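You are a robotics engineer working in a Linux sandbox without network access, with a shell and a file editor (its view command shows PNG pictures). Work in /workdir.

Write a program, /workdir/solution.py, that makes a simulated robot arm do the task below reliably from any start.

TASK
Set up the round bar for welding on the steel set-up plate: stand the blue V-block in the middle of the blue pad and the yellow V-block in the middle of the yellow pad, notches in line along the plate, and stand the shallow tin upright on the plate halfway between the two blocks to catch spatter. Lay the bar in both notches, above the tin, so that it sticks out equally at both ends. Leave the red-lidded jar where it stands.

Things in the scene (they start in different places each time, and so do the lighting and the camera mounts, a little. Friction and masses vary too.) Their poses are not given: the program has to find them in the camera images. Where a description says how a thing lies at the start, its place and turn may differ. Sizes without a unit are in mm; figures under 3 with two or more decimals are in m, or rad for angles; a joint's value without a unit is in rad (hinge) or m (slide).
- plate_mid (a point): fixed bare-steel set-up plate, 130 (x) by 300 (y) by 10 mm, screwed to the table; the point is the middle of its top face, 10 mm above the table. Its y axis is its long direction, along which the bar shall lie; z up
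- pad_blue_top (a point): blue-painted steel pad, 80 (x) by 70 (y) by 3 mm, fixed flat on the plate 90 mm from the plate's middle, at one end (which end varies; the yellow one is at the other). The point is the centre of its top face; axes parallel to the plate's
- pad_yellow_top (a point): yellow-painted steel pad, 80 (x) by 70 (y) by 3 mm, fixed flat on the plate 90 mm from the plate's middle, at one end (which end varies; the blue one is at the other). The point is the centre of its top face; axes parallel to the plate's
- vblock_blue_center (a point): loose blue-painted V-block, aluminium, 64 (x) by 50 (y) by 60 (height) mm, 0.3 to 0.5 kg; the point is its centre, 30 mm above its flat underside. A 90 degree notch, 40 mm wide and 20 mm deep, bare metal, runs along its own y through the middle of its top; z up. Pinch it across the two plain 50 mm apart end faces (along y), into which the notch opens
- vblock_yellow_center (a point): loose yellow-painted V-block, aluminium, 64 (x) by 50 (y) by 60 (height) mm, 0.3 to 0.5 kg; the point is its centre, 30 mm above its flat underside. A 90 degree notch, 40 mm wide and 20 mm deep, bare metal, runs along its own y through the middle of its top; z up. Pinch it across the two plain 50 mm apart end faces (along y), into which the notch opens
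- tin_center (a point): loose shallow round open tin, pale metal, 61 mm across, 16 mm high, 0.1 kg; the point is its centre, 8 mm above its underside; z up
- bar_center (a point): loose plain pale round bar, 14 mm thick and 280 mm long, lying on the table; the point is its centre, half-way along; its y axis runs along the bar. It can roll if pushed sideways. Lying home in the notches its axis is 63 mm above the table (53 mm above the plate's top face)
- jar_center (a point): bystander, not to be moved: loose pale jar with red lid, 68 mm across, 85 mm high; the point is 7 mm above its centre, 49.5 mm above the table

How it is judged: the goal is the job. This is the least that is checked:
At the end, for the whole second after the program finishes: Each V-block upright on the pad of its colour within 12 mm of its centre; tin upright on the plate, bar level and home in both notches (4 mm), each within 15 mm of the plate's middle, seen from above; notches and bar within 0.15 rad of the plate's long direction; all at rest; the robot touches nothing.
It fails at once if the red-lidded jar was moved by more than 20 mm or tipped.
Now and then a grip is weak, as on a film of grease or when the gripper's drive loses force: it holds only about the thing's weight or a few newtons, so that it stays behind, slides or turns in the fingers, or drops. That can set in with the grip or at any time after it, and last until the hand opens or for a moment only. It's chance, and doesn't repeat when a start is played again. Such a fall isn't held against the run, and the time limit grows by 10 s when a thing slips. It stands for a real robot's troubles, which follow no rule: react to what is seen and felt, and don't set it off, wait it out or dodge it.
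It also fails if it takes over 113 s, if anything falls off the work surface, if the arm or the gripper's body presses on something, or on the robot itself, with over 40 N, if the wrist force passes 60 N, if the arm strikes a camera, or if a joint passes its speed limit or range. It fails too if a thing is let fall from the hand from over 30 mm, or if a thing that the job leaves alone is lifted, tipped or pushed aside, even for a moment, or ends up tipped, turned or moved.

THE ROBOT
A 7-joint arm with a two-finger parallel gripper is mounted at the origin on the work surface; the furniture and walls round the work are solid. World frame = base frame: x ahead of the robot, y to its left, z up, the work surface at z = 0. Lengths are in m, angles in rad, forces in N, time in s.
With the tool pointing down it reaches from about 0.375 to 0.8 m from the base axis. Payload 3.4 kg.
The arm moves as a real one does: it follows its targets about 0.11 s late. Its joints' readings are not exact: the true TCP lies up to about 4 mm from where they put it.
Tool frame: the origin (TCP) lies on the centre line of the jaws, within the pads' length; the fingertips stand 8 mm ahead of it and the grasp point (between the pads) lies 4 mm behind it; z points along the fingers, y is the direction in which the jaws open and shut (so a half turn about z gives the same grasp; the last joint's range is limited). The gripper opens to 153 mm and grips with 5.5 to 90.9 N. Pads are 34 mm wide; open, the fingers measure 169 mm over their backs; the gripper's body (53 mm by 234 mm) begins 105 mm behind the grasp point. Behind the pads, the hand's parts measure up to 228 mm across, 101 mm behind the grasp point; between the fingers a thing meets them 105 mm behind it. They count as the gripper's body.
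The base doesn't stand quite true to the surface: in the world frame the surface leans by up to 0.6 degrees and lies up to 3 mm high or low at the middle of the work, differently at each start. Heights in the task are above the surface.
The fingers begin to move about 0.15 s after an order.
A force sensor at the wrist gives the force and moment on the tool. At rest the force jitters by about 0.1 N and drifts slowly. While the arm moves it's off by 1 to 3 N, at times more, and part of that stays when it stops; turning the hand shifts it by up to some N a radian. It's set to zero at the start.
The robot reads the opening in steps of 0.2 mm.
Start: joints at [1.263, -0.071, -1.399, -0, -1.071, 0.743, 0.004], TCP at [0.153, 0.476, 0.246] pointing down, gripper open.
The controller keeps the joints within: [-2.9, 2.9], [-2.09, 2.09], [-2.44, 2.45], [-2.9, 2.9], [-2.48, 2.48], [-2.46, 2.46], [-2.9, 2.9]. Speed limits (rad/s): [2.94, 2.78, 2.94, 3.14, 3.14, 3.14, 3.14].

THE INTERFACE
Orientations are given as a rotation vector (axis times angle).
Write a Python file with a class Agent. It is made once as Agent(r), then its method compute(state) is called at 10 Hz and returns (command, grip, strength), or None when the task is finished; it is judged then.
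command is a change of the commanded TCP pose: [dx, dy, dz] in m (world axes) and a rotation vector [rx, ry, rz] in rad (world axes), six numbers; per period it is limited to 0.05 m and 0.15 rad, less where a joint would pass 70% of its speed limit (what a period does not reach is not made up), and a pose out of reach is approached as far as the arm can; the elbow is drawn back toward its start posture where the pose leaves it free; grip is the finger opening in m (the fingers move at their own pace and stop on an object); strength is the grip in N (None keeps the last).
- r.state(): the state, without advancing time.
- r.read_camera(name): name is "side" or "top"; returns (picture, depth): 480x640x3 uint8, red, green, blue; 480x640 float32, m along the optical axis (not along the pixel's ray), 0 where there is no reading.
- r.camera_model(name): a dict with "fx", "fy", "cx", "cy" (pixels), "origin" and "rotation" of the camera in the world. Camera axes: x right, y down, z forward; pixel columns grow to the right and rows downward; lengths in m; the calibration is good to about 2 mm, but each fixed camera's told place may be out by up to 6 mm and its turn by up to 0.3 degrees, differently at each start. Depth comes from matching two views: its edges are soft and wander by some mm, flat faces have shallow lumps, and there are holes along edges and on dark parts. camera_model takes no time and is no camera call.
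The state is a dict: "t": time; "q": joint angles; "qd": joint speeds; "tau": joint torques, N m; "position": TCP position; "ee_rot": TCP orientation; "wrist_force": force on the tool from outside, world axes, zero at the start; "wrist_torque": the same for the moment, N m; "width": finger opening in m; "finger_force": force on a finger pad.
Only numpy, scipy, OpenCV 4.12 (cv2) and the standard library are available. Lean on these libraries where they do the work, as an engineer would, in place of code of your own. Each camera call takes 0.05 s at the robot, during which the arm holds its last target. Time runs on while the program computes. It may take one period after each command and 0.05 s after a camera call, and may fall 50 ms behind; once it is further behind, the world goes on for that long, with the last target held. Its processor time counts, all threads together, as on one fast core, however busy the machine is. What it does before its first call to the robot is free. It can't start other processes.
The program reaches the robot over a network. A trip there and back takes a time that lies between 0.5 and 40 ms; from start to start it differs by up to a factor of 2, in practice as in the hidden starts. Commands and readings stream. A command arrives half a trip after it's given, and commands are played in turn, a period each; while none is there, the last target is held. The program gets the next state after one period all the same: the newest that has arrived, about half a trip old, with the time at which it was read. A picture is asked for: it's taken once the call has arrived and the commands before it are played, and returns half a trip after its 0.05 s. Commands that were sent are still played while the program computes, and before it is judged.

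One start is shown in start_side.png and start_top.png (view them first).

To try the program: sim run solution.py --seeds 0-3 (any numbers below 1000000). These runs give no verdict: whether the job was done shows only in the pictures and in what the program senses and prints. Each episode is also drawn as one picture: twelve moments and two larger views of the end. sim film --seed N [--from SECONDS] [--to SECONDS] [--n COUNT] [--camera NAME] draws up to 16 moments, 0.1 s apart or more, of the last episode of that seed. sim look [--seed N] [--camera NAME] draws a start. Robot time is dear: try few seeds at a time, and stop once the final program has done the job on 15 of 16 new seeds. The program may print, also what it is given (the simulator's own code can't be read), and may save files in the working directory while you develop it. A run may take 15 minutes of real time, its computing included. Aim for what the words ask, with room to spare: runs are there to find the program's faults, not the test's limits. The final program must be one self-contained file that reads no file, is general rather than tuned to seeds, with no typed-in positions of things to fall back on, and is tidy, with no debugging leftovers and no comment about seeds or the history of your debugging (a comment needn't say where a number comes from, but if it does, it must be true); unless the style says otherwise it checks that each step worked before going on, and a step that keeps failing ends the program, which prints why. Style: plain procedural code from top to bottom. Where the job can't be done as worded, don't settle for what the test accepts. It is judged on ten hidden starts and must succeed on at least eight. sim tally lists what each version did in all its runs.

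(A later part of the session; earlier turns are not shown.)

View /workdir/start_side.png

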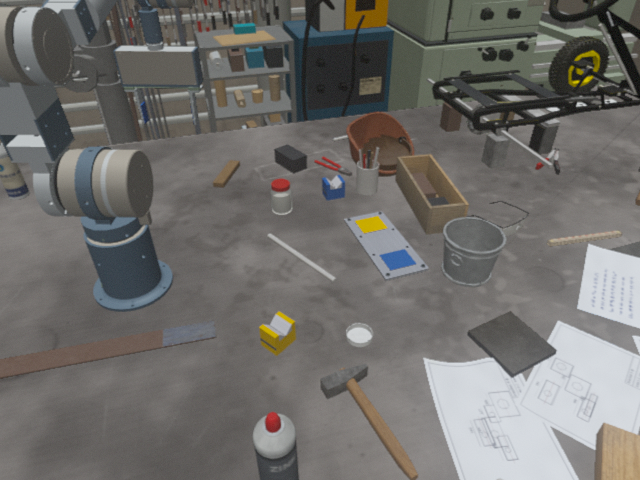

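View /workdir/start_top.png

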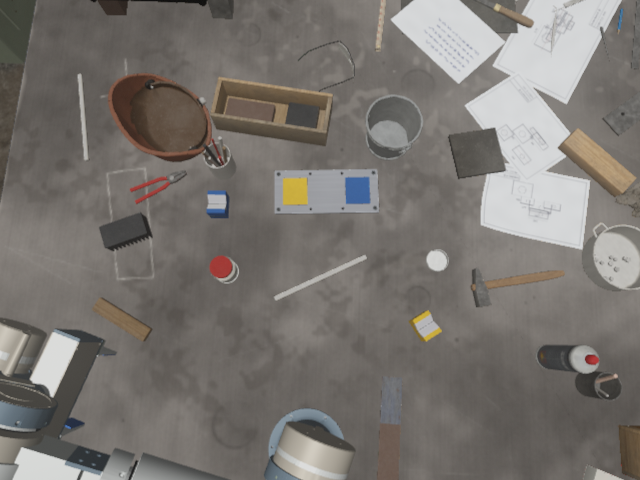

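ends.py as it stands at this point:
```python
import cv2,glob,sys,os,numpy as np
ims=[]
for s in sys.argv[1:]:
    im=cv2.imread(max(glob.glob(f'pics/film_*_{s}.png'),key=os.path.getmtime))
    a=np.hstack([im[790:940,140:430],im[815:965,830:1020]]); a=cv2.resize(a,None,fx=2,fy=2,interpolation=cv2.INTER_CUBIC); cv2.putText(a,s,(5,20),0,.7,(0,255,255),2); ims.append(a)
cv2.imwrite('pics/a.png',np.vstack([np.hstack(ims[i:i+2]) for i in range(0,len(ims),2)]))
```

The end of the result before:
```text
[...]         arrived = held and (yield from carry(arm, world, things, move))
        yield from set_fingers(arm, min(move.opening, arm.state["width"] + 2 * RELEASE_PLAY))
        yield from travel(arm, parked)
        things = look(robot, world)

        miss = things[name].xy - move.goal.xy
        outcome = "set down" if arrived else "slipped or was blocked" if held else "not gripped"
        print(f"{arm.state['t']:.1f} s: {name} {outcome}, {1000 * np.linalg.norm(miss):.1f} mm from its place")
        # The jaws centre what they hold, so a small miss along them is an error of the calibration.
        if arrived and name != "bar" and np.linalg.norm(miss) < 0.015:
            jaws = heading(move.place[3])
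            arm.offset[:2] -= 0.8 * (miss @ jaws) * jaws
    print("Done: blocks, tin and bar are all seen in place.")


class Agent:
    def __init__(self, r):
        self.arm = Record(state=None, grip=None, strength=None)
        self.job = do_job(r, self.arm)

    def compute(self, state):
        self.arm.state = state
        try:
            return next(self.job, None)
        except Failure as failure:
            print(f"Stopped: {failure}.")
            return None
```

```bash
cd /workdir; sim run solution.py --seeds 108-111 | grep -v drawn; sim run solution.py --seeds 112-115 | grep -v drawn; python3 ends.py 108 109 110 111 112 113 114 115
```

View /workdir/pics/a.png

```text
seed 108: ran (62.62 s, 1.28 s of it while the program computed)
  peaks (forces smoothed over 0.04 s; joint_speed as a share of its limit): {'wrist_N': 20.5, 'joint_speed': 0.36}
  printed:
    13.6 s: blue set down, 3.6 mm from its place
    26.9 s: yellow set down, 1.3 mm from its place
    44.9 s: tin set down, 1.3 mm from its place
    61.0 s: bar set down, 0.6 mm from its place
    Done: blocks, tin and bar are all seen in place.
seed 109: ran (67.02 s, 1.28 s of it while the program computed)
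  peaks (forces smoothed over 0.04 s; joint_speed as a share of its limit): {'wrist_N': 24.7, 'joint_speed': 0.4}
  printed:
    14.7 s: blue set down, 2.0 mm from its place
    30.8 s: yellow set down, 1.6 mm from its place
    49.0 s: tin set down, 1.3 mm from its place
    65.4 s: bar set down, 2.2 mm from its place
    Done: blocks, tin and bar are all seen in place.
seed 110: ran (74.83 s, 1.53 s of it while the program computed)
  peaks (forces smoothed over 0.04 s; joint_speed as a share of its limit): {'wrist_N': 24.35, 'joint_speed': 0.41}
  printed:
    14.8 s: blue set down, 2.4 mm from its place
    29.0 s: yellow set down, 1.9 mm from its place
    38.5 s: tin slipped or was blocked, 314.6 mm from its place
    55.3 s: tin set down, 2.0 mm from its place
    73.2 s: bar set down, 1.4 mm from its place
    Done: blocks, tin and bar are all seen in place.
seed 111: ran (65.7 s, 1.28 s of it while the program computed)
  peaks (forces smoothed over 0.04 s; joint_speed as a share of its limit): {'wrist_N': 20.71, 'joint_speed': 0.32}
  printed:
    14.2 s: blue set down, 5.8 mm from its place
    29.0 s: yellow set down, 4.4 mm from its place
    46.4 s: tin set down, 1.0 mm from its place
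    64.1 s: bar set down, 2.2 mm from its place
    Done: blocks, tin and bar are all seen in place.
4 run
seed 112: ran (62.03 s, 1.3 s of it while the program computed)
  peaks (forces smoothed over 0.04 s; joint_speed as a share of its limit): {'wrist_N': 19.57, 'joint_speed': 0.34}
  printed:
    14.8 s: blue set down, 2.1 mm from its place
    28.6 s: yellow set down, 1.3 mm from its place
    44.2 s: tin set down, 3.0 mm from its place
    60.4 s: bar set down, 2.1 mm from its place
    Done: blocks, tin and bar are all seen in place.
seed 113: ran (89.64 s, 1.77 s of it while the program computed)
  peaks (forces smoothed over 0.04 s; joint_speed as a share of its limit): {'wrist_N': 20.57, 'joint_speed': 0.38}
  printed:
    14.3 s: blue set down, 4.2 mm from its place
    29.2 s: yellow set down, 7.1 mm from its place
    40.9 s: yellow set down, 0.3 mm from its place
    52.5 s: tin slipped or was blocked, 376.6 mm from its place
    70.7 s: tin set down, 3.7 mm from its place
    88.1 s: bar set down, 1.8 mm from its place
    Done: blocks, tin and bar are all seen in place.
seed 114: ran (88.4 s, 1.83 s of it while the program computed)
  peaks (forces smoothed over 0.04 s; joint_speed as a share of its limit): {'wrist_N': 19.21, 'joint_speed': 0.35}
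  printed:
    13.1 s: blue set down, 5.8 mm from its place
    28.1 s: yellow set down, 8.0 mm from its place
    36.4 s: yellow slipped or was blocked, 13.3 mm from its place
    49.0 s: yellow set down, 0.6 mm from its place
    68.9 s: tin set down, 7.5 mm from its place
    86.8 s: bar set down, 2.9 mm from its place
    Done: blocks, tin and bar are all seen in place.
seed 115: ran (64.63 s, 1.3 s of it while the program computed)
  peaks (forces smoothed over 0.04 s; joint_speed as a share of its limit): {'wrist_N': 20.48, 'joint_speed': 0.39}
  printed:
    14.5 s: blue set down, 4.6 mm from its place
    29.4 s: yellow set down, 2.0 mm from its place
    45.4 s: tin set down, 1.9 mm from its place
    63.0 s: bar set down, 2.8 mm from its place
    Done: blocks, tin and bar are all seen in place.
4 run
```

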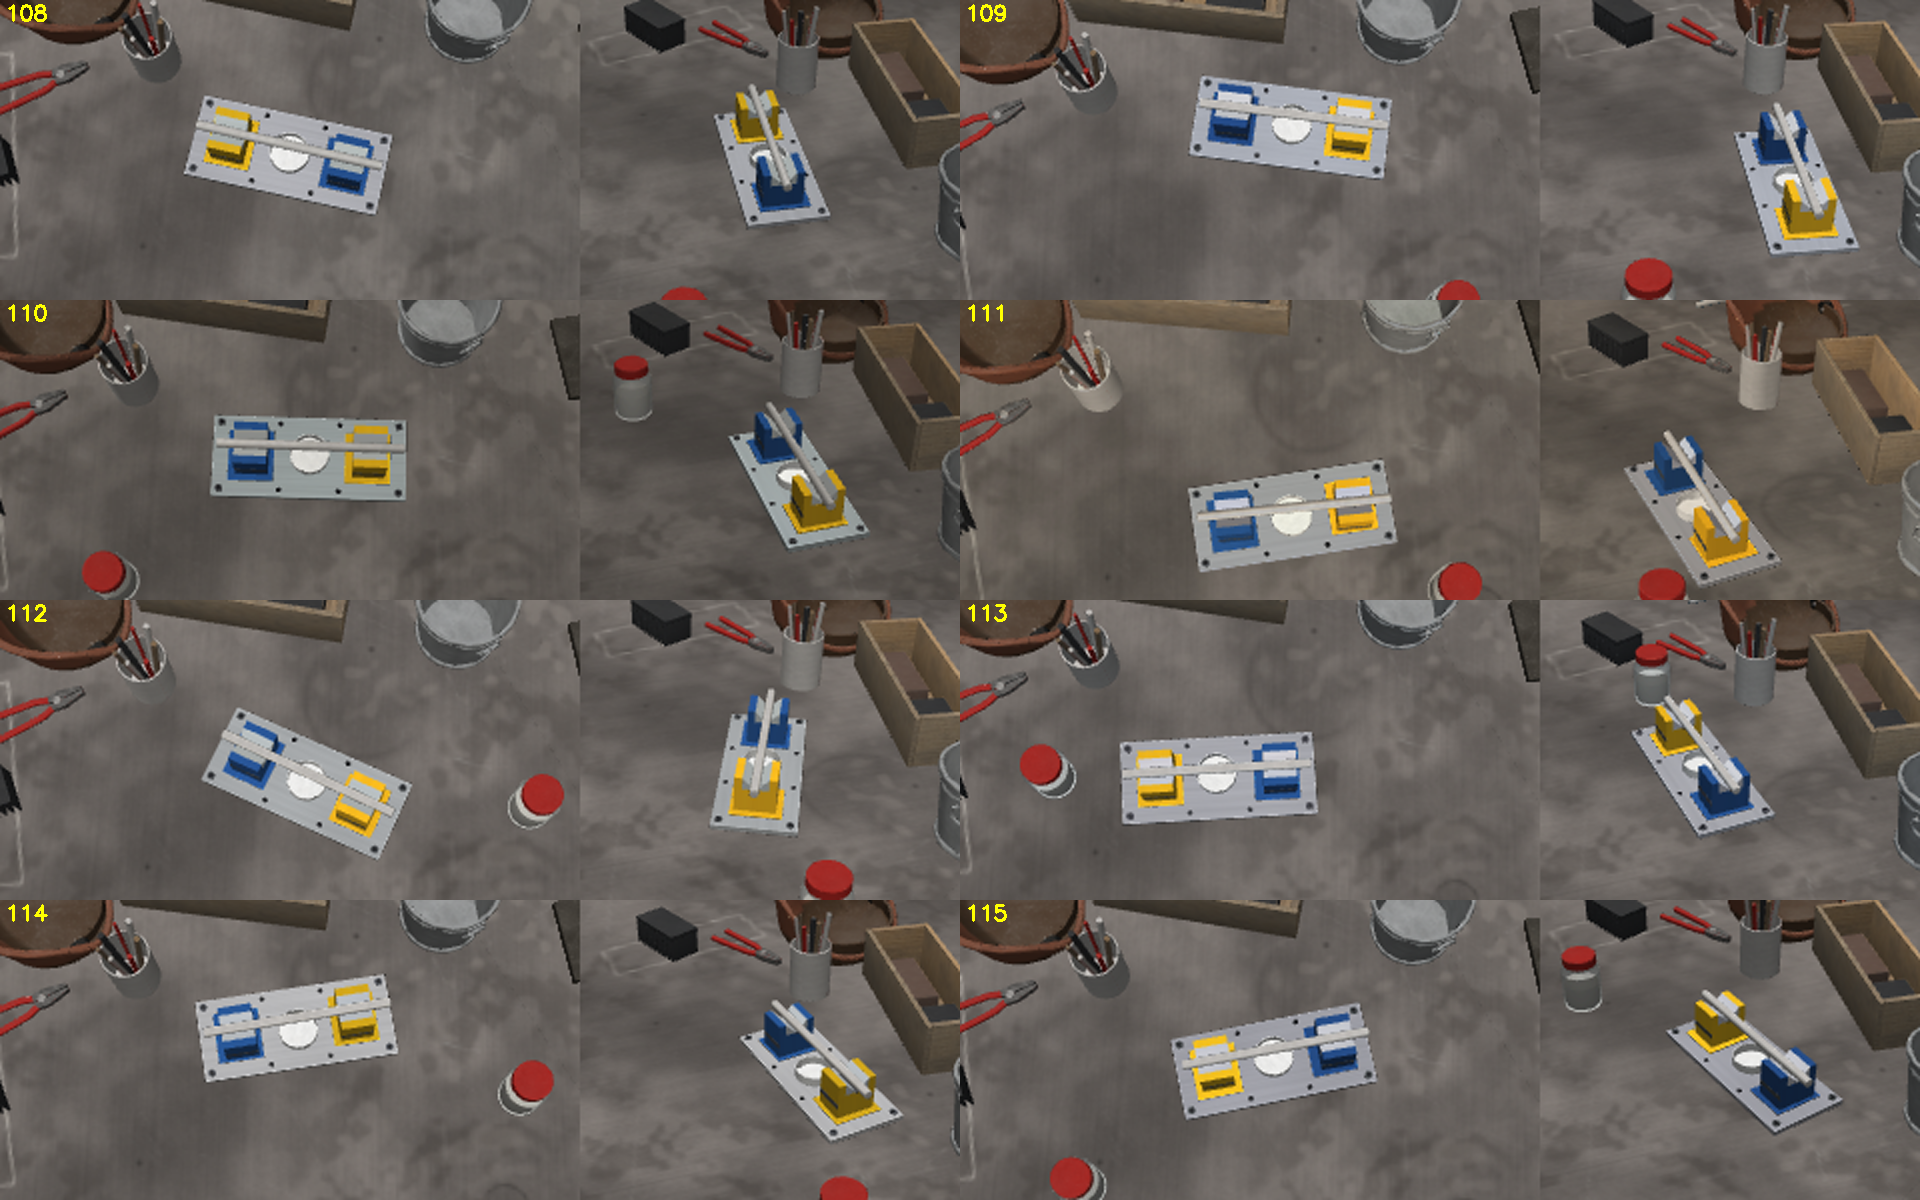

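```bash
cd /workdir; sim tally solution.py; sim film --seed 113 --from 46 --to 50.5 --n 12 --camera side;  sim film --seed 110 --from 34 --to 37 --n 12 --camera side; python3 - <<'E'
import cv2,glob,numpy as np
rows=[]
for s in (113,110):
    im=cv2.imread(glob.glob(f'pics/part_*_{s}.png')[0]); print(im.shape)
    rows.append(im)
cv2.imwrite('pics/a.png',cv2.resize(np.vstack(rows),None,fx=1.5,fy=1.5,interpolation=cv2.INTER_CUBIC))
E
```

View /workdir/pics/a.png

```text
version 1, grab.py: 12 runs, on seeds 0-11; peak wrist force 0 N, highest fall 0 mm, largest shift of a thing to be left alone 0 mm
version 2, exp1.py: 1 runs, on seeds 2; peak wrist force 0 N, highest fall 0 mm, largest shift of a thing to be left alone 0 mm
version 3, exp1.py: 1 runs, on seeds 2; peak wrist force 26 N, highest fall 0 mm, largest shift of a thing to be left alone 0 mm
version 4, dev.py: 2 runs, on seeds 0-1; peak wrist force 26 N, highest fall 0 mm, largest shift of a thing to be left alone 0 mm
version 5, dev.py: 4 runs, on seeds 0,2-4; peak wrist force 24 N, highest fall 2 mm, largest shift of a thing to be left alone 0 mm
version 6, dev.py: 1 runs, on seeds 0; peak wrist force 18 N, highest fall 0 mm, largest shift of a thing to be left alone 0 mm
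version 7, dev.py: 4 runs, on seeds 0,5-7; peak wrist force 27 N, highest fall 0 mm, largest shift of a thing to be left alone 0 mm
version 8, scA.py: 1 runs, on seeds 7; peak wrist force 72 N, highest fall 1 mm, largest shift of a thing to be left alone 0 mm
version 9, scB.py: 1 runs, on seeds 2; peak wrist force 21 N, highest fall 0 mm, largest shift of a thing to be left alone 0 mm
version 10, scA.py: 1 runs, on seeds 7; peak wrist force 28 N, highest fall 3 mm, largest shift of a thing to be left alone 0 mm
version 11, scC.py: 1 runs, on seeds 2; peak wrist force 3 N, highest fall 0 mm, largest shift of a thing to be left alone 0 mm
version 12, solution.py as it stands: 16 runs, on seeds 100-115; peak wrist force 25 N, highest fall 0 mm, largest shift of a thing to be left alone 0 mm
picture: /workdir/pics/part_2_113.png
picture: /workdir/pics/part_3_110.png
(675, 1200, 3)
(675, 1200, 3)
```

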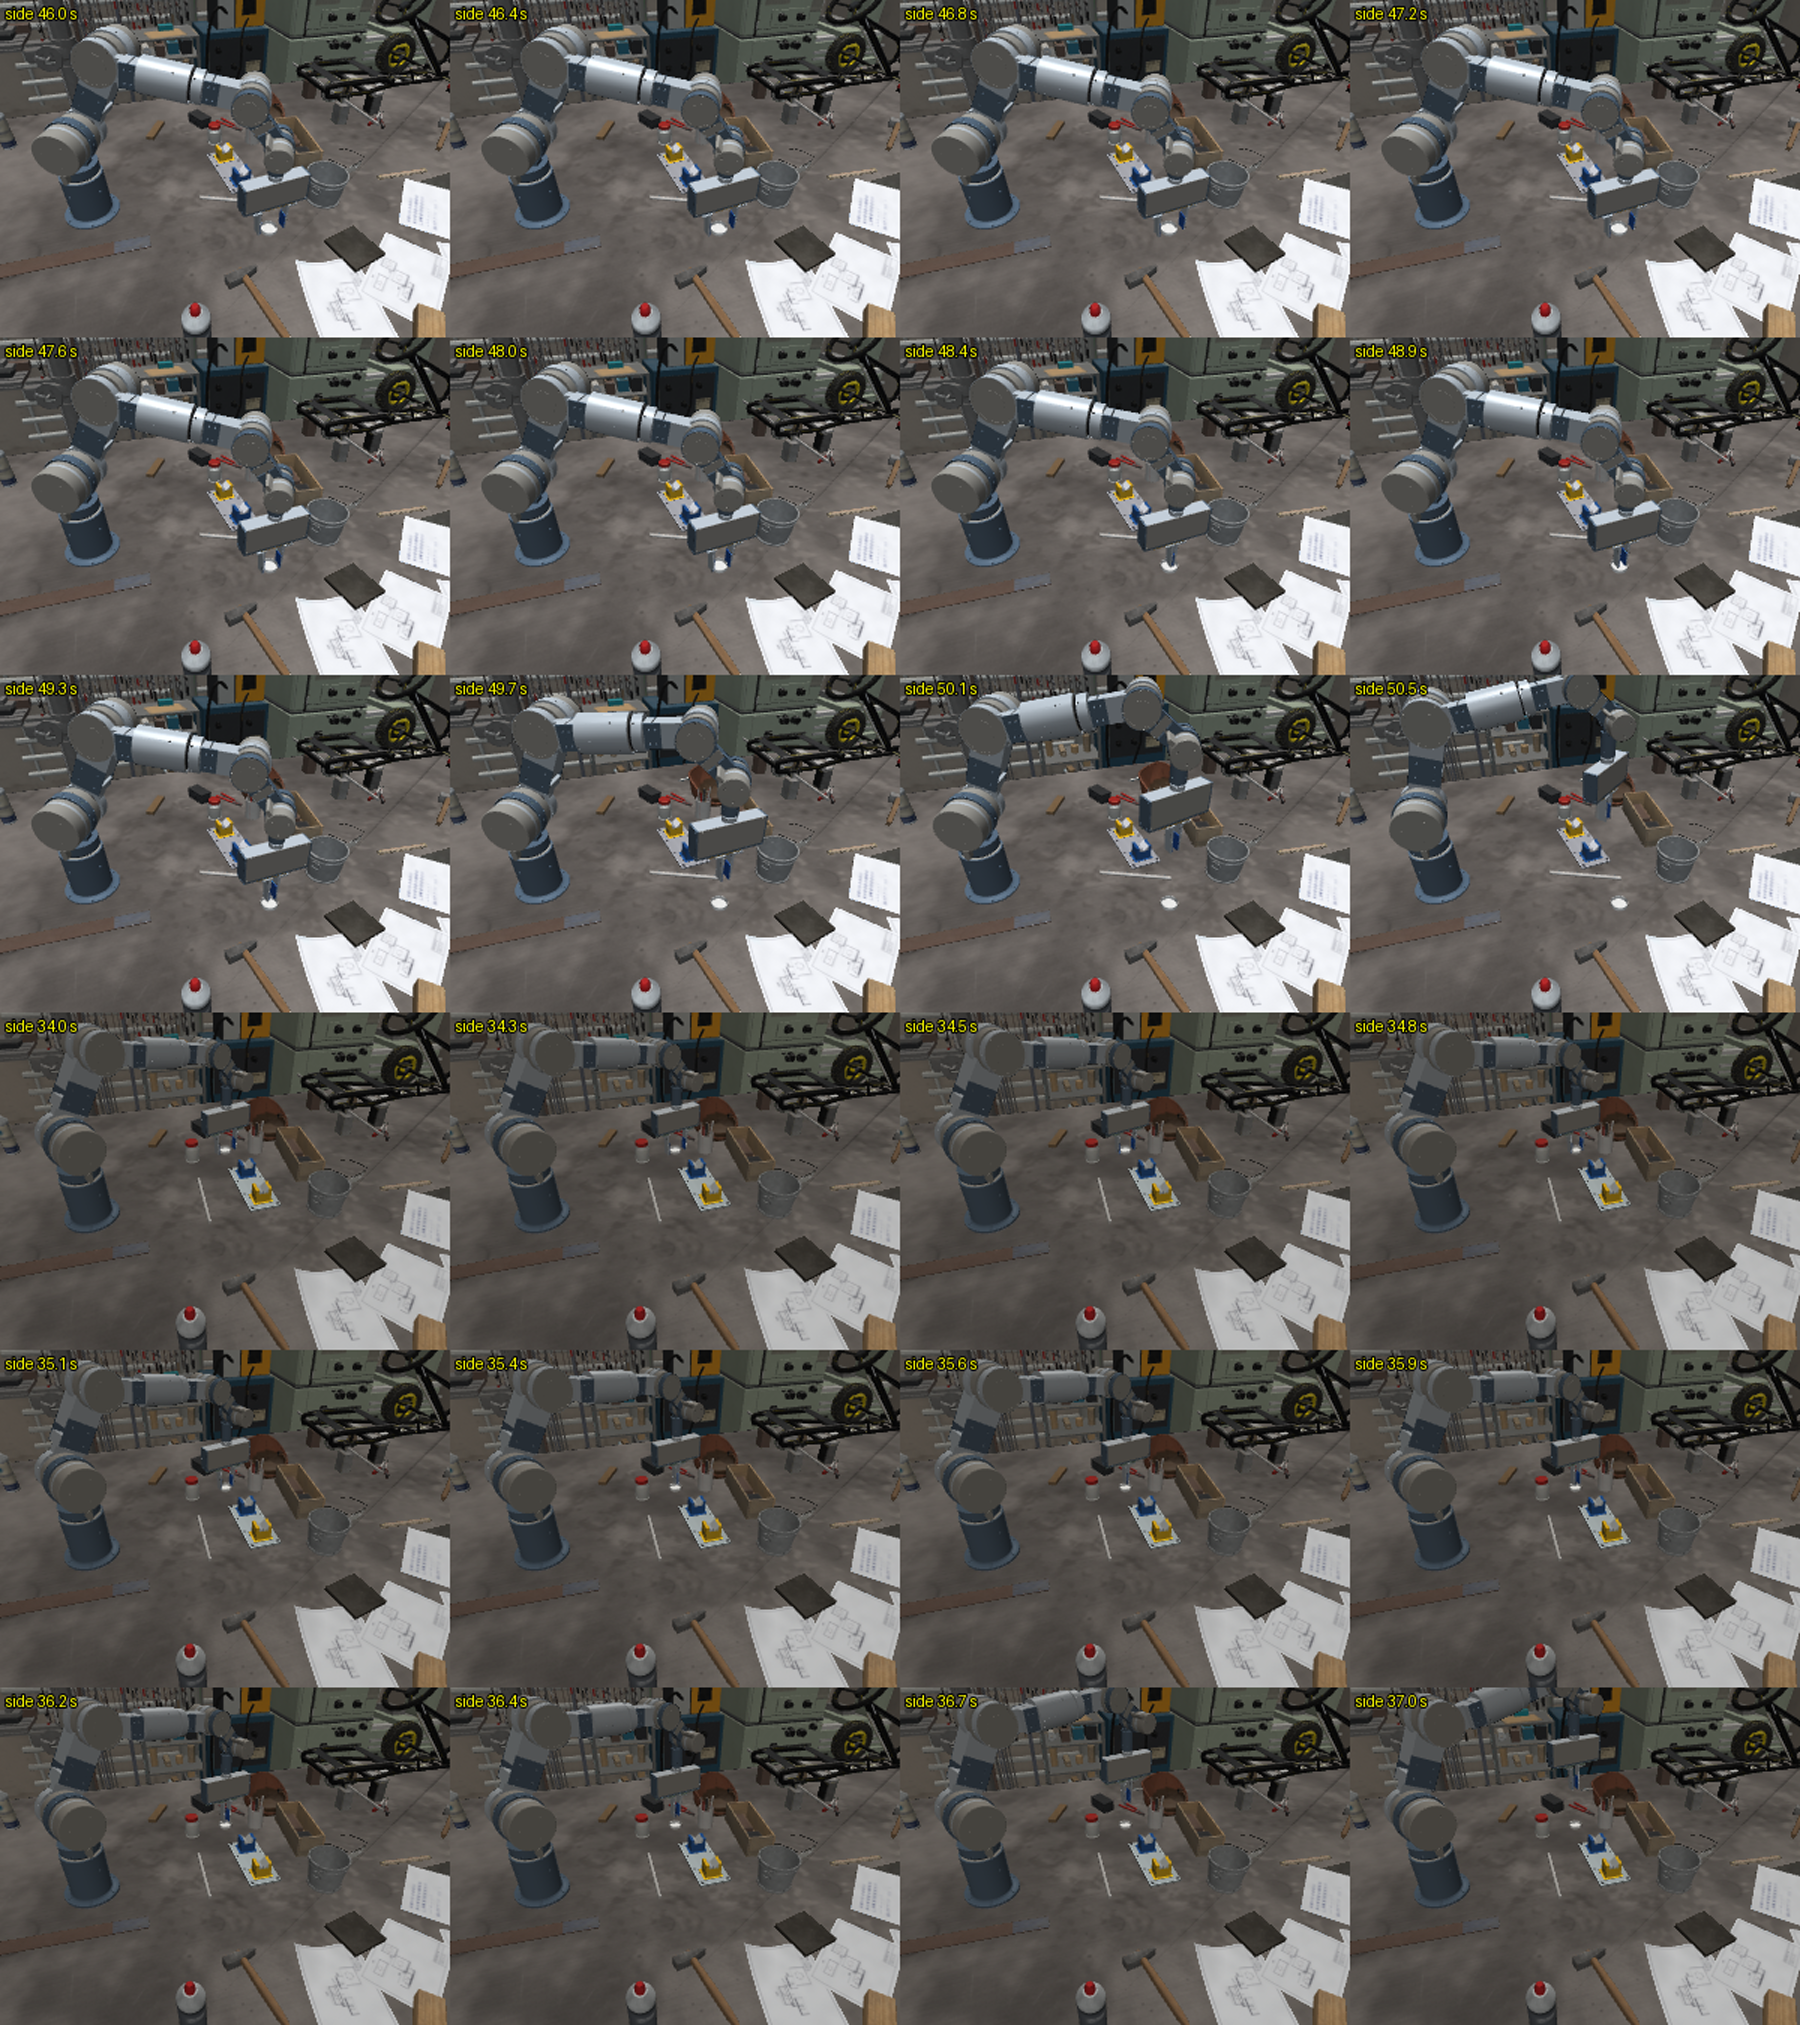

